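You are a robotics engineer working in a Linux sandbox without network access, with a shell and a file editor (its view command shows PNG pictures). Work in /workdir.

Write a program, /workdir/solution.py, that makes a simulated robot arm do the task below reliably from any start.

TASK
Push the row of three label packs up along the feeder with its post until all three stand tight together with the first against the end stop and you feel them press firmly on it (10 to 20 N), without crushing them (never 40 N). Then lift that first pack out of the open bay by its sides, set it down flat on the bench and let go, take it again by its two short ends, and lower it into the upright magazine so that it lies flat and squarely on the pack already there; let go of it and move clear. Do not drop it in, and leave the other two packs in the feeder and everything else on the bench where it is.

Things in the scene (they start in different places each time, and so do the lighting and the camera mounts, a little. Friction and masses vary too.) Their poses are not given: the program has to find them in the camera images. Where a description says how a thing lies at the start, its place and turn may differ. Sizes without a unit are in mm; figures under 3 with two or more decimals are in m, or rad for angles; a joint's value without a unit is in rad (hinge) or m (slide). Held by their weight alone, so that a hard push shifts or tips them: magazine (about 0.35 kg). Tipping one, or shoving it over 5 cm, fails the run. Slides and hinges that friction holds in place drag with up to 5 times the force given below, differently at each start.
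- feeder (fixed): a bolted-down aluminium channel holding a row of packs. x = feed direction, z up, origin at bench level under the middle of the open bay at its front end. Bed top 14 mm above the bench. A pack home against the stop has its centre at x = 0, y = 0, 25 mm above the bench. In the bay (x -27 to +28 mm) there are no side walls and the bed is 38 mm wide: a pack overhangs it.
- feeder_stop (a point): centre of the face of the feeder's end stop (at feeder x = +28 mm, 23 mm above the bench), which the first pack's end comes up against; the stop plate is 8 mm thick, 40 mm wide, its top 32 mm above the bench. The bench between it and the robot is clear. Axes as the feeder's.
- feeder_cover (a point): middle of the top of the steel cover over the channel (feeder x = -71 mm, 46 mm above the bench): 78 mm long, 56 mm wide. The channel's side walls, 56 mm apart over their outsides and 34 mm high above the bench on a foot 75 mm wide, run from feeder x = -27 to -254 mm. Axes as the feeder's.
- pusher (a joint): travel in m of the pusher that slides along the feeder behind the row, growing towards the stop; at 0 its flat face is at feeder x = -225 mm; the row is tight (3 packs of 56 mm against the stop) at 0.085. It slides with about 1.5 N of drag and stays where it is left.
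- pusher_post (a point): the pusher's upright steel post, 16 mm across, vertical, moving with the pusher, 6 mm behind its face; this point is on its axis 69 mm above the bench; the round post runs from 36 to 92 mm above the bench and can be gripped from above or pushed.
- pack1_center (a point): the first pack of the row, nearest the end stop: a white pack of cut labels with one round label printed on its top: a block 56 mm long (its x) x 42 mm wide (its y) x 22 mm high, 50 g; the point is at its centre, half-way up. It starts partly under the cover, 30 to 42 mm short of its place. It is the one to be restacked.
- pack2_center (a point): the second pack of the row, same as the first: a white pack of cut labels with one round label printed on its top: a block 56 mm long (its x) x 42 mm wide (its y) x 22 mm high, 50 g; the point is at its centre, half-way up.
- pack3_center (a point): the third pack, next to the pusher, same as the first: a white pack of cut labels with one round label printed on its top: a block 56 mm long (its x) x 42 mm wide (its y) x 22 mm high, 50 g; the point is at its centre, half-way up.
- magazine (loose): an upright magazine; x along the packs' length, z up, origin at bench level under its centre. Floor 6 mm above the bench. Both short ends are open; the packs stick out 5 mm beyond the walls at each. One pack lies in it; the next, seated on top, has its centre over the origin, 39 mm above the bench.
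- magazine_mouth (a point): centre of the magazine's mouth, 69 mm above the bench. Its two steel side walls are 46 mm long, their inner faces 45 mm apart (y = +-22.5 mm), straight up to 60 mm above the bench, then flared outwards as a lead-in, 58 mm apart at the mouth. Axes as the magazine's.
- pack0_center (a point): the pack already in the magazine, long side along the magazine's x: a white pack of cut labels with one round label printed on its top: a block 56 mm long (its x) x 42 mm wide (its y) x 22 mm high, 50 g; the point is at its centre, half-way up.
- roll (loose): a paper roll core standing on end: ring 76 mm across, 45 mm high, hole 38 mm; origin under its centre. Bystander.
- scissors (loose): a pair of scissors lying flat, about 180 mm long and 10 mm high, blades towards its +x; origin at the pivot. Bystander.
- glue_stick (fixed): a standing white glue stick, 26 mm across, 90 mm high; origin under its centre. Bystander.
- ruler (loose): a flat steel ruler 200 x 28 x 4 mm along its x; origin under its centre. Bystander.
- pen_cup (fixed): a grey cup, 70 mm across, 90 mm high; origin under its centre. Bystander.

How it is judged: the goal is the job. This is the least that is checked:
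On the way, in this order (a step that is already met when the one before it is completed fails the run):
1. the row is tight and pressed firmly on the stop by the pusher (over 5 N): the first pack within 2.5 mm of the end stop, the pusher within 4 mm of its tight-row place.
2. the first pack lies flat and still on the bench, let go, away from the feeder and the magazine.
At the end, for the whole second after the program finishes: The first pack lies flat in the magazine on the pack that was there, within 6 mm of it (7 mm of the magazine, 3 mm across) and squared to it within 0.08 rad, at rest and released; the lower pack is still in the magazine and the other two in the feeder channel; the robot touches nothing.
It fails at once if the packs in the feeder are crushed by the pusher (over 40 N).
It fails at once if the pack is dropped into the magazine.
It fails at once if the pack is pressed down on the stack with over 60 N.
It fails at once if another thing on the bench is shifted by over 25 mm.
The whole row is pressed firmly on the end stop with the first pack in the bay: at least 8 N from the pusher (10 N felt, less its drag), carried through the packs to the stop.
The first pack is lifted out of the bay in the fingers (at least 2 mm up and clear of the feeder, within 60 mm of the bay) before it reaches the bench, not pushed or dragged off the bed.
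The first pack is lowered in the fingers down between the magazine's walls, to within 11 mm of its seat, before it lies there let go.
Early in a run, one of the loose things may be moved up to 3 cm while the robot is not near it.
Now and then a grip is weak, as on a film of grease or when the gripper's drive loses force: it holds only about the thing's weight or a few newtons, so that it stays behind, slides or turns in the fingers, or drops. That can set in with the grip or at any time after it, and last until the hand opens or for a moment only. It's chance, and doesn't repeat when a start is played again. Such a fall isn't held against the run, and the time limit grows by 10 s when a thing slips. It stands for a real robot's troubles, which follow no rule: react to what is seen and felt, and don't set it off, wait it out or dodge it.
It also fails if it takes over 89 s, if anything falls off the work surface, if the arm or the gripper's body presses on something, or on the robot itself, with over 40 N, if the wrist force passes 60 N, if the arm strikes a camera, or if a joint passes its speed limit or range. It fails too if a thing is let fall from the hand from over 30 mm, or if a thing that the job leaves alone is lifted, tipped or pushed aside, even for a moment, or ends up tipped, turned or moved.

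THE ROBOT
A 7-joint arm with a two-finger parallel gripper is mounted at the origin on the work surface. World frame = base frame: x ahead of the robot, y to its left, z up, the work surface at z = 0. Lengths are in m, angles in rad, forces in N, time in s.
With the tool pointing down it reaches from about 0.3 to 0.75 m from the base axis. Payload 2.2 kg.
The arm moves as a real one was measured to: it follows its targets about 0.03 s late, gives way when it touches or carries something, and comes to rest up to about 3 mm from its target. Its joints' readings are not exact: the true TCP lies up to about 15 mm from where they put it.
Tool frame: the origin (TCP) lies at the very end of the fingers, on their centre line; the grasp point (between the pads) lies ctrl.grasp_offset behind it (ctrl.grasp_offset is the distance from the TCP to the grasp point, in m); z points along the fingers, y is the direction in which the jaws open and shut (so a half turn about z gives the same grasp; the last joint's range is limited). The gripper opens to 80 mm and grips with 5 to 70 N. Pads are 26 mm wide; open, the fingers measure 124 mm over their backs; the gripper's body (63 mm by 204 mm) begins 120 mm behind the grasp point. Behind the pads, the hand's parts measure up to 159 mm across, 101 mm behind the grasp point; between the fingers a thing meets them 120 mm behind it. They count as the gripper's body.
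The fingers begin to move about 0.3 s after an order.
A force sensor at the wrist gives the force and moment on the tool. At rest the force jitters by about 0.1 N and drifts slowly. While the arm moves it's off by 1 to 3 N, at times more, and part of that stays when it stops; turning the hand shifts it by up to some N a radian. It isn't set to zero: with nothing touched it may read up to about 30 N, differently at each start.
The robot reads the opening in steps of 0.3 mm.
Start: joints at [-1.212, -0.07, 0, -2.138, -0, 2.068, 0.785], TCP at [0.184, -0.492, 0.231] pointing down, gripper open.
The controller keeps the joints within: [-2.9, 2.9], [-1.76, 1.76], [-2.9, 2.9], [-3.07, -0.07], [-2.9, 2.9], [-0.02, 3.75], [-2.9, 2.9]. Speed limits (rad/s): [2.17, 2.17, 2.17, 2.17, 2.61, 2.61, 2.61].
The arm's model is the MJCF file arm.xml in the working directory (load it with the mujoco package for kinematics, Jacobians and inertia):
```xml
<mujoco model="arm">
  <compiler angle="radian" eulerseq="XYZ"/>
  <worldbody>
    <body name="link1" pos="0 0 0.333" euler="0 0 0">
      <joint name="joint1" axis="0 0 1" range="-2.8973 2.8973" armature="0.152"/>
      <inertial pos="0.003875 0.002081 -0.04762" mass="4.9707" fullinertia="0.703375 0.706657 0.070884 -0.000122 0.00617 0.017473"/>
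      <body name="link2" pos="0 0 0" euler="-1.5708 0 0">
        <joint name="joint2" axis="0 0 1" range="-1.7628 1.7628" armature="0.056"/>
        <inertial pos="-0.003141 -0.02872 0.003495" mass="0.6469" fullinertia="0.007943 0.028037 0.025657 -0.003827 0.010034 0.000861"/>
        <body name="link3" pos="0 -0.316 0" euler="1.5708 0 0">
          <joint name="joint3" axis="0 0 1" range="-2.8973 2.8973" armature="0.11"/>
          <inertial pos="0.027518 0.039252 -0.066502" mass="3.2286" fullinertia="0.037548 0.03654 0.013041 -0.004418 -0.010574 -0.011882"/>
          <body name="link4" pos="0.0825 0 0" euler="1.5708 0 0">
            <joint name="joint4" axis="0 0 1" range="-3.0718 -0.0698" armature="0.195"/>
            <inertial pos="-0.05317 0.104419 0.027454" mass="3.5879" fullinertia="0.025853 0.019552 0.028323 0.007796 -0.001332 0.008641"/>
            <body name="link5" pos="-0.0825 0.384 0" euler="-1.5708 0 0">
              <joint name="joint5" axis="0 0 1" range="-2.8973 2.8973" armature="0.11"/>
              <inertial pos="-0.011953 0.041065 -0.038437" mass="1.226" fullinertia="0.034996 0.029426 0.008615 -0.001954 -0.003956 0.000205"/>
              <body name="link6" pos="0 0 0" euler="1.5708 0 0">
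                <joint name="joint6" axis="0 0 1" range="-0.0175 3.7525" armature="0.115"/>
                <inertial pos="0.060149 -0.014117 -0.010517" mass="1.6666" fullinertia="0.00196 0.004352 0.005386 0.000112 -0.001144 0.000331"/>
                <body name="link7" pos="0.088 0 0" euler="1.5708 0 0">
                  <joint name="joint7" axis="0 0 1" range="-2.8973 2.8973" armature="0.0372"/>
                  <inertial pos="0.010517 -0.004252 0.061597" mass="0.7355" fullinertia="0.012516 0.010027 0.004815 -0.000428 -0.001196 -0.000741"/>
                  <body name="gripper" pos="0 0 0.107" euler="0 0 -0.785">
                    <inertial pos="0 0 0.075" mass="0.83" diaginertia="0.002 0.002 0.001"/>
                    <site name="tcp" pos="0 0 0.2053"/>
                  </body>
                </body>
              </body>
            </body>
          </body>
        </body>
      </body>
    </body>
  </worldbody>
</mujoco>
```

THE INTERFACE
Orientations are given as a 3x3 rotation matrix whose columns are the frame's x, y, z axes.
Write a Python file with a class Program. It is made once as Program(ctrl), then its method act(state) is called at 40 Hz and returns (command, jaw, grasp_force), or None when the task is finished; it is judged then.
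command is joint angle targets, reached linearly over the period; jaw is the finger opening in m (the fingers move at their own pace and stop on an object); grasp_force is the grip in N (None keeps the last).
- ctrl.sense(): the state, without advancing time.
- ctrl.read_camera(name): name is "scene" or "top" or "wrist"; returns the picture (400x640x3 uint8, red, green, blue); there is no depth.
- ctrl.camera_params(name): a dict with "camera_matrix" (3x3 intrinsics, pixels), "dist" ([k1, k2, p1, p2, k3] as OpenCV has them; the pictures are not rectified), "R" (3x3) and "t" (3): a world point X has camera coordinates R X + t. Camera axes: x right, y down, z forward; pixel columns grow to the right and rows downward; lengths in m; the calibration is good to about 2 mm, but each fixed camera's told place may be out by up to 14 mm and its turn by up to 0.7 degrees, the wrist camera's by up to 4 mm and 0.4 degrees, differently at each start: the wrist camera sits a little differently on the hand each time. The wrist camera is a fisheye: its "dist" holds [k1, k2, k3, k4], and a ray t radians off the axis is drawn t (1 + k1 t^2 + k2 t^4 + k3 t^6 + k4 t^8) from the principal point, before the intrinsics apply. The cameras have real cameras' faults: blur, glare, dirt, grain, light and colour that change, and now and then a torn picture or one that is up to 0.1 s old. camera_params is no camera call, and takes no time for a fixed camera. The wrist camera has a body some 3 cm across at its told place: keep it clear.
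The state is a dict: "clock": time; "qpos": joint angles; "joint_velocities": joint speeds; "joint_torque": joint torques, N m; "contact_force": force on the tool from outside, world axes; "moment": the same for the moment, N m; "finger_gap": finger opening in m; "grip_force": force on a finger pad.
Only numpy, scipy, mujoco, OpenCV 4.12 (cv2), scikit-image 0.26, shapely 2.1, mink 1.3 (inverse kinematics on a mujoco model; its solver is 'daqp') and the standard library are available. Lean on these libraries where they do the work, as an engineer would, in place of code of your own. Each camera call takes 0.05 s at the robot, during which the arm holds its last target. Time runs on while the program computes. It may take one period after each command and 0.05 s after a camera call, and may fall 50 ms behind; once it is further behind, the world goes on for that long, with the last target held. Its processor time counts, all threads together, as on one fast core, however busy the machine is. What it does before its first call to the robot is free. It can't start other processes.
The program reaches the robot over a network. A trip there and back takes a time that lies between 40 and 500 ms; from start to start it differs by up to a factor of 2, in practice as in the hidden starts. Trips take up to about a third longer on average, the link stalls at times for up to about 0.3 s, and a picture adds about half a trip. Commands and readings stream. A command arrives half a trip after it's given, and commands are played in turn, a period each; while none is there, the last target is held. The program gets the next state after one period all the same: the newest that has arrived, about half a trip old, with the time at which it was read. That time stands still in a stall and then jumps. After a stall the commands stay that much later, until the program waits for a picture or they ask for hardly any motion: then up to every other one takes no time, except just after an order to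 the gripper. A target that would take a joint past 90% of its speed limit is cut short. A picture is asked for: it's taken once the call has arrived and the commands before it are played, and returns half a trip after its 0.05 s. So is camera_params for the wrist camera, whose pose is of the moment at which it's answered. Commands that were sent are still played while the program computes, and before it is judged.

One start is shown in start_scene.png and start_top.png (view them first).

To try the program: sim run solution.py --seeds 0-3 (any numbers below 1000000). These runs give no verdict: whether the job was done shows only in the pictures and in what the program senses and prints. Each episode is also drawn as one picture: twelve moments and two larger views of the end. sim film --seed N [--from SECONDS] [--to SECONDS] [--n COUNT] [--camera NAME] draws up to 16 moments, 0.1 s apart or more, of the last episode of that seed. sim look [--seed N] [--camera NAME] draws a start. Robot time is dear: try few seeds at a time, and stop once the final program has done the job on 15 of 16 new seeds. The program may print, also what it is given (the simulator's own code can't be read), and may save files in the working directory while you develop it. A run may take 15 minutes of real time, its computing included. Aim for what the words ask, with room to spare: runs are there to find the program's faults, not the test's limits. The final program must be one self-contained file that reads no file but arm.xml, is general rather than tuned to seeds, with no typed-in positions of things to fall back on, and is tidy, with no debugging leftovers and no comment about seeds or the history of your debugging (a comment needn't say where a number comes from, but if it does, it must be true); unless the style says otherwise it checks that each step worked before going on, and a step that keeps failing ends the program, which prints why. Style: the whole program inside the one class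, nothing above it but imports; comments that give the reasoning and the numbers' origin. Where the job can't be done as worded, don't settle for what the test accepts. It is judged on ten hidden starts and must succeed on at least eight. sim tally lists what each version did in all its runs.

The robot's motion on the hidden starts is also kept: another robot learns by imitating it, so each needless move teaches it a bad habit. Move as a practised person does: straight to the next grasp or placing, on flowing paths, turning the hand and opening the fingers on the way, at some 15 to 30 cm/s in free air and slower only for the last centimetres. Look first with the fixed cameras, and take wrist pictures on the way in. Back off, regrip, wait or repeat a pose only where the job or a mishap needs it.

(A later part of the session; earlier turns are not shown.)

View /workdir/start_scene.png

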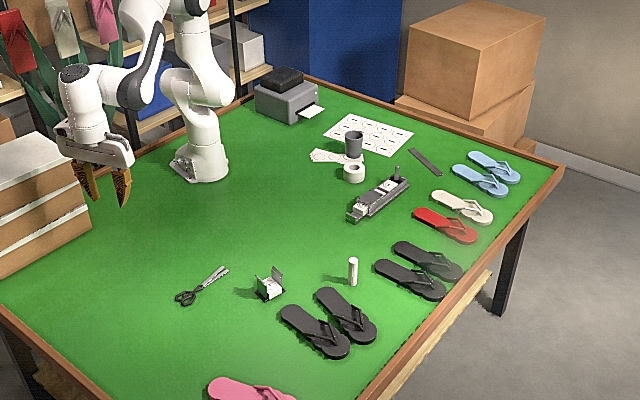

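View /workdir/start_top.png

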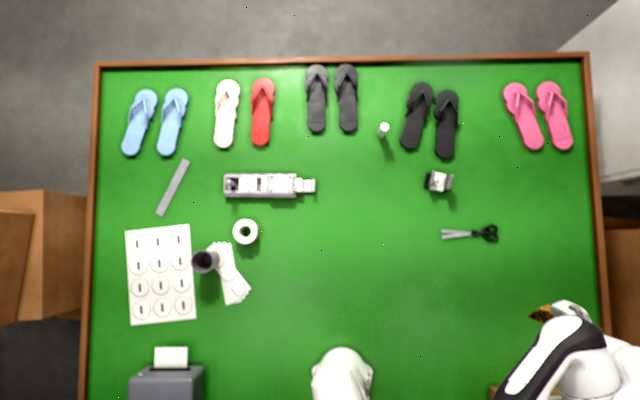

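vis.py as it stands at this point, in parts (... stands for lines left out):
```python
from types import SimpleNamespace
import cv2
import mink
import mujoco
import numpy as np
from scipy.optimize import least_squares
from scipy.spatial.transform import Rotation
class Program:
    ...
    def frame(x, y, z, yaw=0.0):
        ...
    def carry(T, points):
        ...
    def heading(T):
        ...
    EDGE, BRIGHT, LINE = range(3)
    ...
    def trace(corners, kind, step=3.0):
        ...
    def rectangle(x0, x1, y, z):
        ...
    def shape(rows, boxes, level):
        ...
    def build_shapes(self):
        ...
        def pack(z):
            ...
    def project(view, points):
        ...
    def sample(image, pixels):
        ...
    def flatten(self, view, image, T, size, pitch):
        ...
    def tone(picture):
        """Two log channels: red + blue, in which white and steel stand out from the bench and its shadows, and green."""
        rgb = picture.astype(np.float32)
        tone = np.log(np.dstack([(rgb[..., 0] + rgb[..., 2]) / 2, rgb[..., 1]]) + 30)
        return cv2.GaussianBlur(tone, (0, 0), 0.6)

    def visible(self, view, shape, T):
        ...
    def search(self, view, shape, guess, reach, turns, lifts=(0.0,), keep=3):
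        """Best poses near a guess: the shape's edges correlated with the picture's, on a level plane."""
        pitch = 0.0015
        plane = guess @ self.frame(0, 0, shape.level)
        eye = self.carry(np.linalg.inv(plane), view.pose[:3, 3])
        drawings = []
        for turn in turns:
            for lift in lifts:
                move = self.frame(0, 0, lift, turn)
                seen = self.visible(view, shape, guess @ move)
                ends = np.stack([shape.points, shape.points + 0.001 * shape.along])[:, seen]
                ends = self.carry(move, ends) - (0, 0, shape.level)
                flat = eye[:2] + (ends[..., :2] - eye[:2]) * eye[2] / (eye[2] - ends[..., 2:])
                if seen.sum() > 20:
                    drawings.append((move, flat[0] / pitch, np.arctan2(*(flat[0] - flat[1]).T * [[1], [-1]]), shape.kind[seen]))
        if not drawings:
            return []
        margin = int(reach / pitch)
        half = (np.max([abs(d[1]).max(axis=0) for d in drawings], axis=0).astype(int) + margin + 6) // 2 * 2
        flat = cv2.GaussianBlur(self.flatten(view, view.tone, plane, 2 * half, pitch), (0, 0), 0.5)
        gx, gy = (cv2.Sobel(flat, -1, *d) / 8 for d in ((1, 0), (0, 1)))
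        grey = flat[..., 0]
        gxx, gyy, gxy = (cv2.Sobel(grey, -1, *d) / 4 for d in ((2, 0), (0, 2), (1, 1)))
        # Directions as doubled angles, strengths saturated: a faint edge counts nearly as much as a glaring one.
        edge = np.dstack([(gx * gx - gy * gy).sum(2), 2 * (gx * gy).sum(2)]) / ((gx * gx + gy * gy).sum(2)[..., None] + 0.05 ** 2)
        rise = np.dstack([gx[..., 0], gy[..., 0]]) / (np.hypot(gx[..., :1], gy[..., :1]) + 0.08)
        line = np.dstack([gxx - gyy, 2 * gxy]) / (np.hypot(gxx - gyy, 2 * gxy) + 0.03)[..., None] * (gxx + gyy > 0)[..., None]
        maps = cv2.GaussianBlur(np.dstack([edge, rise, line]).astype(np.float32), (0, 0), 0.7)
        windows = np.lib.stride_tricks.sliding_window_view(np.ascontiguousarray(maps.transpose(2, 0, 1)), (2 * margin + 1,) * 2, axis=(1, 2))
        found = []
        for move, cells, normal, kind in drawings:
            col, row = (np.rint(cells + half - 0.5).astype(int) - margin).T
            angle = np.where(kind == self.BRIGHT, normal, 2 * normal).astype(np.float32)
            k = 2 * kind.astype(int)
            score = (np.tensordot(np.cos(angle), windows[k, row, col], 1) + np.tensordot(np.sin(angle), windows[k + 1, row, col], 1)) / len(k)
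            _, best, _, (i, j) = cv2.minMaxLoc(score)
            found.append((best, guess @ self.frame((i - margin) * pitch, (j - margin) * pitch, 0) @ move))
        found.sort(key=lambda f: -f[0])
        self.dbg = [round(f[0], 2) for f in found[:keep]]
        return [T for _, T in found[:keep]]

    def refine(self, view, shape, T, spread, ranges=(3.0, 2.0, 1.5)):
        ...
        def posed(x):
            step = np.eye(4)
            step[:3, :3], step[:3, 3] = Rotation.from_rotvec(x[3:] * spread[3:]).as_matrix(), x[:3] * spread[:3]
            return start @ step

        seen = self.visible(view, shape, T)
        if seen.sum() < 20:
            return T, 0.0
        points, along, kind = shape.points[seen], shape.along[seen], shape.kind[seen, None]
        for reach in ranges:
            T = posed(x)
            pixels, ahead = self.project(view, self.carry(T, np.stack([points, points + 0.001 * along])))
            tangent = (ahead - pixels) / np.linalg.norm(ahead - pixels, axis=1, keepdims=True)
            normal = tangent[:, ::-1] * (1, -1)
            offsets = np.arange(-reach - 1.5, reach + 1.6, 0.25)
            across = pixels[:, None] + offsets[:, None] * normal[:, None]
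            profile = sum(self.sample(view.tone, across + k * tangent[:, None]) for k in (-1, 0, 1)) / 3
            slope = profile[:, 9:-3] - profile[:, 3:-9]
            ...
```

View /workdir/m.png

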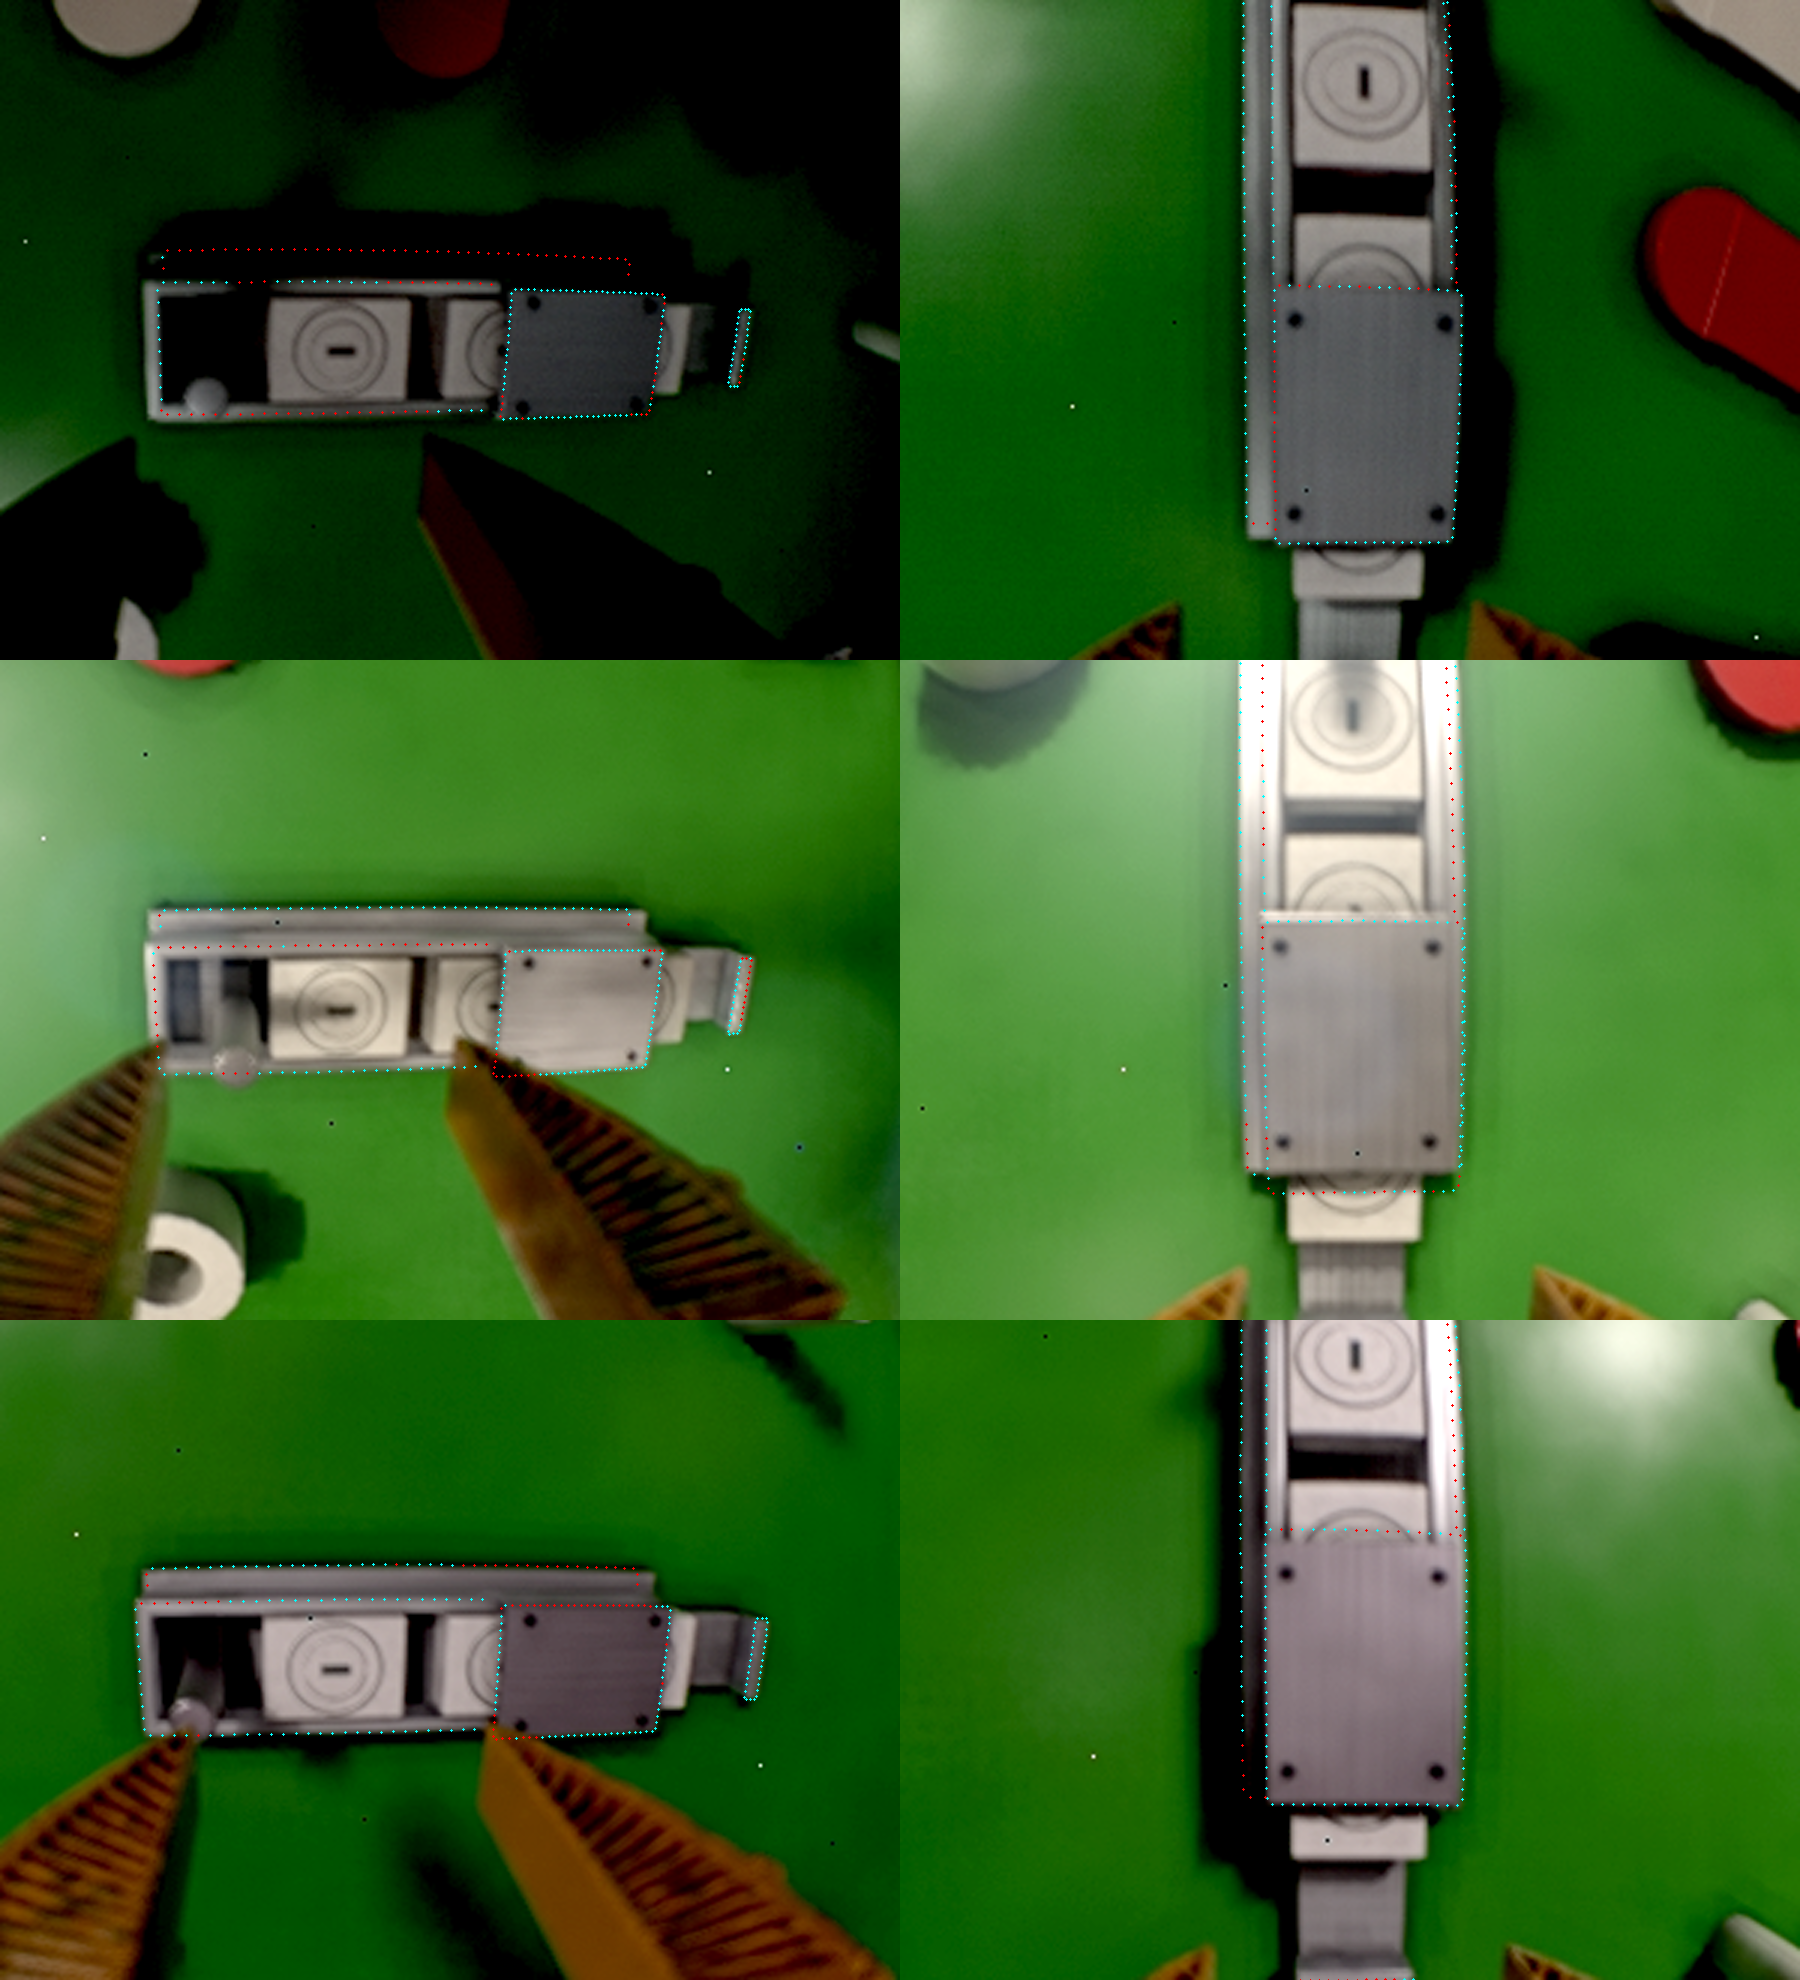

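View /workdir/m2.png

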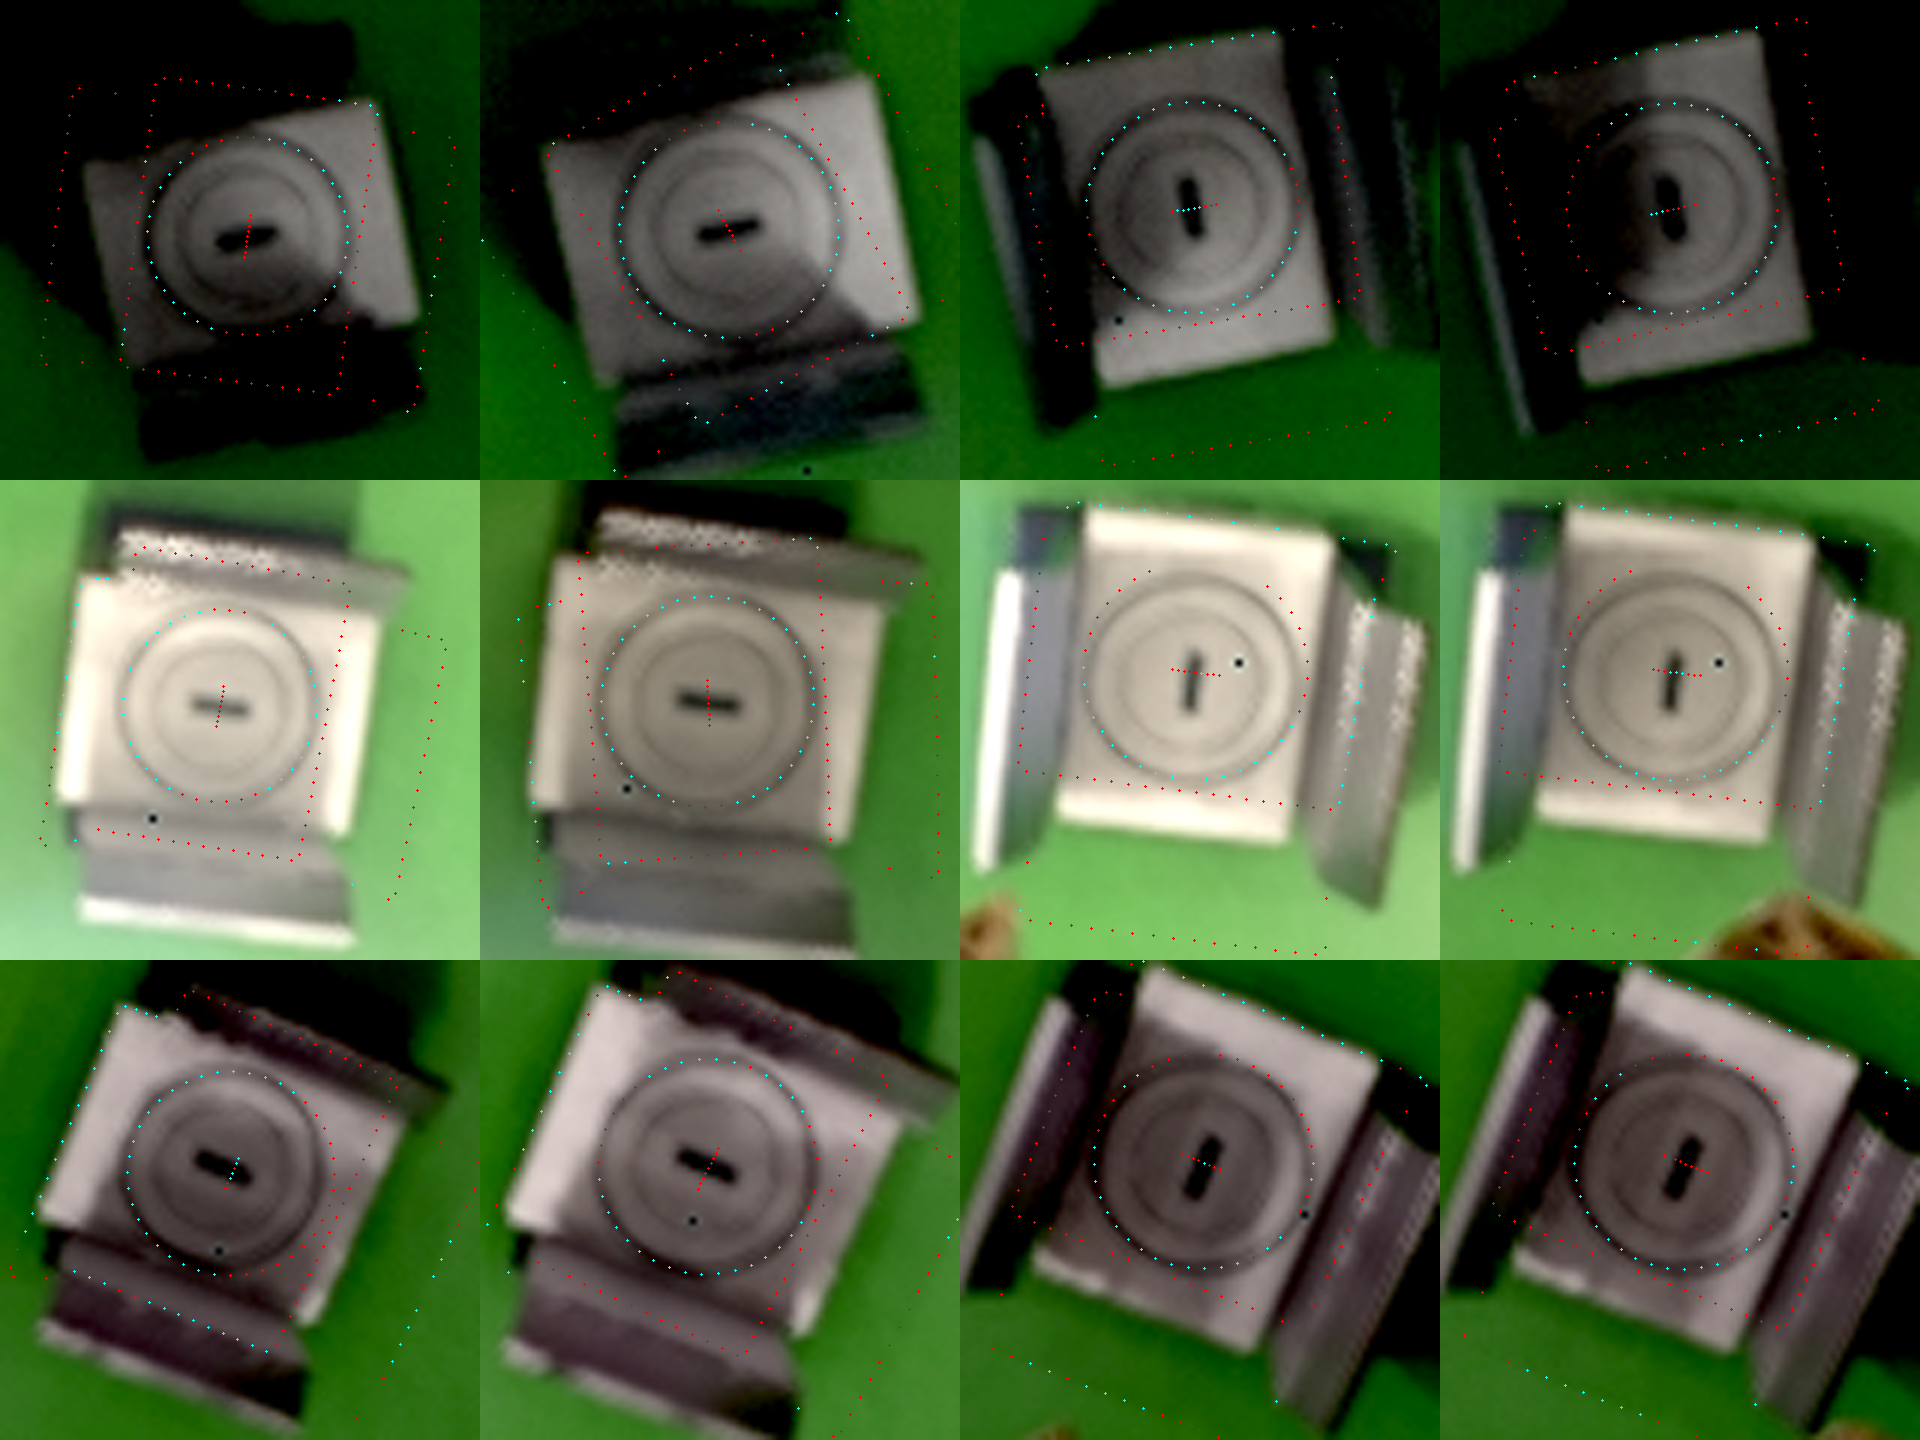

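```bash
cd /workdir; python - <<'E'
s=open('vis.py').read()
s=s.replace("np.arctan2(*(flat[0] - flat[1]).T * [[1], [-1]])","np.arctan2(*(flat[1] - flat[0]).T * [[1], [-1]])")
s=s.replace("""            profile = sum(self.sample(view.tone, across + k * tangent[:, None]) for k in (-1, 0, 1)) / 3
""","""            profile = sum(np.exp(self.sample(view.tone, across + k * tangent[:, None])) for k in (-1, 0, 1))
            profile /= profile.mean(axis=1, keepdims=True)
""")
s=s.replace("""        tone = np.log(np.dstack([(rgb[..., 0] + rgb[..., 2]) / 2, rgb[..., 1]]) + 30)
        return cv2.GaussianBlur(tone, (0, 0), 0.6)""","""        return np.log(cv2.GaussianBlur(np.dstack([(rgb[..., 0] + rgb[..., 2]) / 2, rgb[..., 1]]), (0, 0), 0.6) + 30)""")
open('vis.py','w').write(s)
E
cat > t2.py <<'E'
exec(open('t1.py').read())
from scipy.optimize import least_squares
def blob(v,X):
    u=p.project(v,np.array([X]))[0];g=np.exp(v.tone[...,0]);D=cv2.GaussianBlur(g,(0,0),2.5)-cv2.GaussianBlur(g,(0,0),1.2)
    a=np.arange(-6,6,.1);U=np.dstack(np.meshgrid(a+u[0],a+u[1])).astype('f');S=cv2.remap(D,U,None,cv2.INTER_CUBIC)
    return U.reshape(-1,2)[S.argmax()]
for n in G:
    T=RES[n,'bay'][1];S=[]
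    for x,y in[(-100,22),(-100,-22),(-40,22),(-40,-22)]:
        vs=[RES[n,t] for t in('f3','bay','bay2')];us=[blob(v,p.carry(t,np.array([x,y,46])/1000)) for v,t in vs]
        r=least_squares(lambda X:np.concatenate([p.project(v,X[None])[0]-u for (v,_),u in zip(vs,us)]),p.carry(T,np.array([x,y,46])/1000));S.append(r.x)
        print(n,p.carry(np.linalg.inv(T),r.x)*1000,r.fun)
o=[]
for n,t in[(638,'f3'),(539,'post2'),(530,'up'),(638,'up')]:
  v,T=RES[n,t];row=[]
  for z in(.046,.034,.003):
    im=p.flatten(v,(255*(v.im[...,::-1]/255.)**.7).astype('u1'),T@p.frame(-.11,0,z),(1280,360),.00025)
    for x in range(-270,50,10):cv2.line(im,(int(640+(x+110)*4),0),(int(640+(x+110)*4),20 if x%50 else 360),(0,255,255),1)
    row.append(im)
  o.append(np.vstack(row))
cv2.imwrite('m.png',np.vstack([np.hstack(o[:2]),np.hstack(o[2:])]))
E
OMP_NUM_THREADS=1 python t2.py
```

View /workdir/m.png

View /workdir/m2.png

```text
638 post [649.8 102.1  -7.3] -76.2 0.59 [0.52, 0.49, 0.46] [0.59, 0.52, 0.47] 0.043 0.065
638 post2 [645.  100.1  -5.8] -76.6 0.51 [0.53, 0.52, 0.52] [0.51, 0.51, 0.48] 0.04 0.07
638 f3 [652.5 100.1   2.2] -76.71 0.71 [0.68, 0.68, 0.66] [0.62, 0.71, 0.6] 0.039 0.073
638 bay [652.7  96.5  -1.2] -76.54 0.72 [0.71, 0.71, 0.71] [0.57, 0.69, 0.69] 0.035 0.064
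638 bay2 [653.5  97.1   1. ] -76.52 0.8 [0.66, 0.65, 0.64] [0.79, 0.52, 0.8] 0.029 0.057
638 up [651.7 104.8   0.6] -76.24 0.82 [0.66, 0.63, 0.62] [0.76, 0.81, 0.64] 0.04 0.064
638 mag0 [ 464.3 -174.2   -3.4] 12.54 0.57 [0.46, 0.46, 0.38] [0.58, 0.55, 0.58] 0.061 0.05
638 mag [ 463.1 -174.4    1.6] 12.0 0.66 [0.53, 0.5, 0.41] [0.65, 0.66, 0.49] 0.064 0.051
638 mag2 [ 458.4 -175.     1.9] 12.11 0.68 [0.54, 0.52, 0.41] [0.71, 0.7, 0.64] 0.073 0.052
638 j0 [ 457.2 -176.    -5.6] 11.75 0.63 [0.42, 0.39, 0.33] [0.6, 0.63, 0.55] 0.062 0.052
539 post [521.3  50.6  -8.3] -101.06 0.77 [0.68, 0.63, 0.6] [0.73, 0.73, 0.62] 0.075 0.064
539 post2 [524.9  51.   -5.4] -101.59 0.66 [0.68, 0.67, 0.67] [0.6, 0.63, 0.64] 0.065 0.067
539 f3 [532.7  46.6  10.6] -101.07 0.63 [0.53, 0.53, 0.5] [0.63, 0.48, 0.47] 0.052 0.069
539 bay [531.6  42.9   9.9] -101.22 0.68 [0.63, 0.59, 0.55] [0.68, 0.45, 0.68] 0.034 0.064
539 bay2 [533.8  47.5   9.9] -101.47 0.58 [0.54, 0.51, 0.47] [0.57, 0.57, 0.41] 0.028 0.06
539 up [527.6  52.2  -1.3] -101.46 0.75 [0.65, 0.65, 0.54] [0.73, 0.72, 0.59] 0.077 0.055
539 mag0 [ 675.  -201.7    4.8] -6.92 0.77 [0.56, 0.47, 0.41] [0.77, 0.77, 0.72] 0.039 0.028
539 mag [ 674.  -201.3    5.1] -6.87 0.82 [0.6, 0.48, 0.42] [0.8, 0.79, 0.71] 0.038 0.03
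539 mag2 [ 672.3 -206.1    2.7] -6.74 0.74 [0.61, 0.5, 0.45] [0.74, 0.79, 0.71] 0.066 0.04
539 j0 [ 672.3 -206.1    2.6] -6.67 0.75 [0.6, 0.49, 0.47] [0.74, 0.76, 0.72] 0.036 0.028
530 post [527.6   5.3  -8. ] -87.22 0.72 [0.66, 0.61, 0.61] [0.73, 0.59, 0.72] 0.06 0.038
530 post2 [531.7   7.1  -2.7] -87.41 0.65 [0.65, 0.63, 0.61] [0.63, 0.63, 0.54] 0.077 0.039
530 f3 [533.6  13.   10.1] -87.09 0.66 [0.64, 0.62, 0.62] [0.65, 0.66, 0.48] 0.022 0.038
530 bay [532.5   8.7   8.8] -87.49 0.75 [0.78, 0.7, 0.69] [0.75, 0.52, 0.75] 0.019 0.033
530 bay2 [533.7   4.8   6.3] -87.58 0.71 [0.71, 0.69, 0.63] [0.72, 0.73, 0.7] 0.017 0.034
530 up [532.6   8.6   1.7] -87.47 0.75 [0.75, 0.71, 0.67] [0.7, 0.64, 0.73] 0.048 0.056
530 mag0 [ 615.8 -263.3    4.5] -22.54 0.7 [0.5, 0.43, 0.39] [0.51, 0.66, 0.71] 0.052 0.039
530 mag [ 614.9 -263.     6.7] -22.49 0.7 [0.48, 0.4, 0.38] [0.72, 0.63, 0.63] 0.048 0.037
530 mag2 [ 615.  -263.9    4.6] -23.06 0.71 [0.59, 0.47, 0.46] [0.7, 0.64, 0.71] 0.033 0.027
530 j0 [ 615.  -264.     4.6] -23.02 0.7 [0.59, 0.47, 0.45] [0.69, 0.63, 0.71] 0.034 0.029
638 [-100.4   24.    44.1] [-0.   0.4  0.9 -0.5 -0.8  0.2]
638 [-100.6  -21.2   43.9] [-0.1  0.5  0.8 -0.7 -0.7  0.3]
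638 [-40.5  23.8  43.3] [ 0.   0.4  0.7 -0.3 -0.7  0.1]
638 [-40.8 -21.5  42.9] [-0.2  0.4  0.8 -0.5 -0.5  0.2]
539 [-103.6   22.4   33.1] [ 0.9  0.3  0.6 -0.3 -1.3  0.1]
539 [-104.   -22.7   32.4] [ 0.6  0.4  0.7 -0.5 -1.2  0.2]
539 [-43.6  22.2  32.9] [ 0.8  1.1  0.7 -1.1 -1.2  0.3]
539 [-41.6 -20.7  43.3] [ 2.5  6.4 -3.5 -7.5  1.4  2.4]
530 [-99.1  23.9  30.7] [ 0.2  0.7  0.7 -1.  -0.8  0.5]
530 [-98.9 -21.9  31.5] [ 0.2  0.7  0.7 -1.1 -0.9  0.5]
530 [-38.5  24.2  30.8] [ 0.4  1.   0.6 -1.1 -0.9  0.4]
530 [-38.2 -21.8  30.2] [-0.3  0.9  0.8 -1.2 -0.6  0.4]
```

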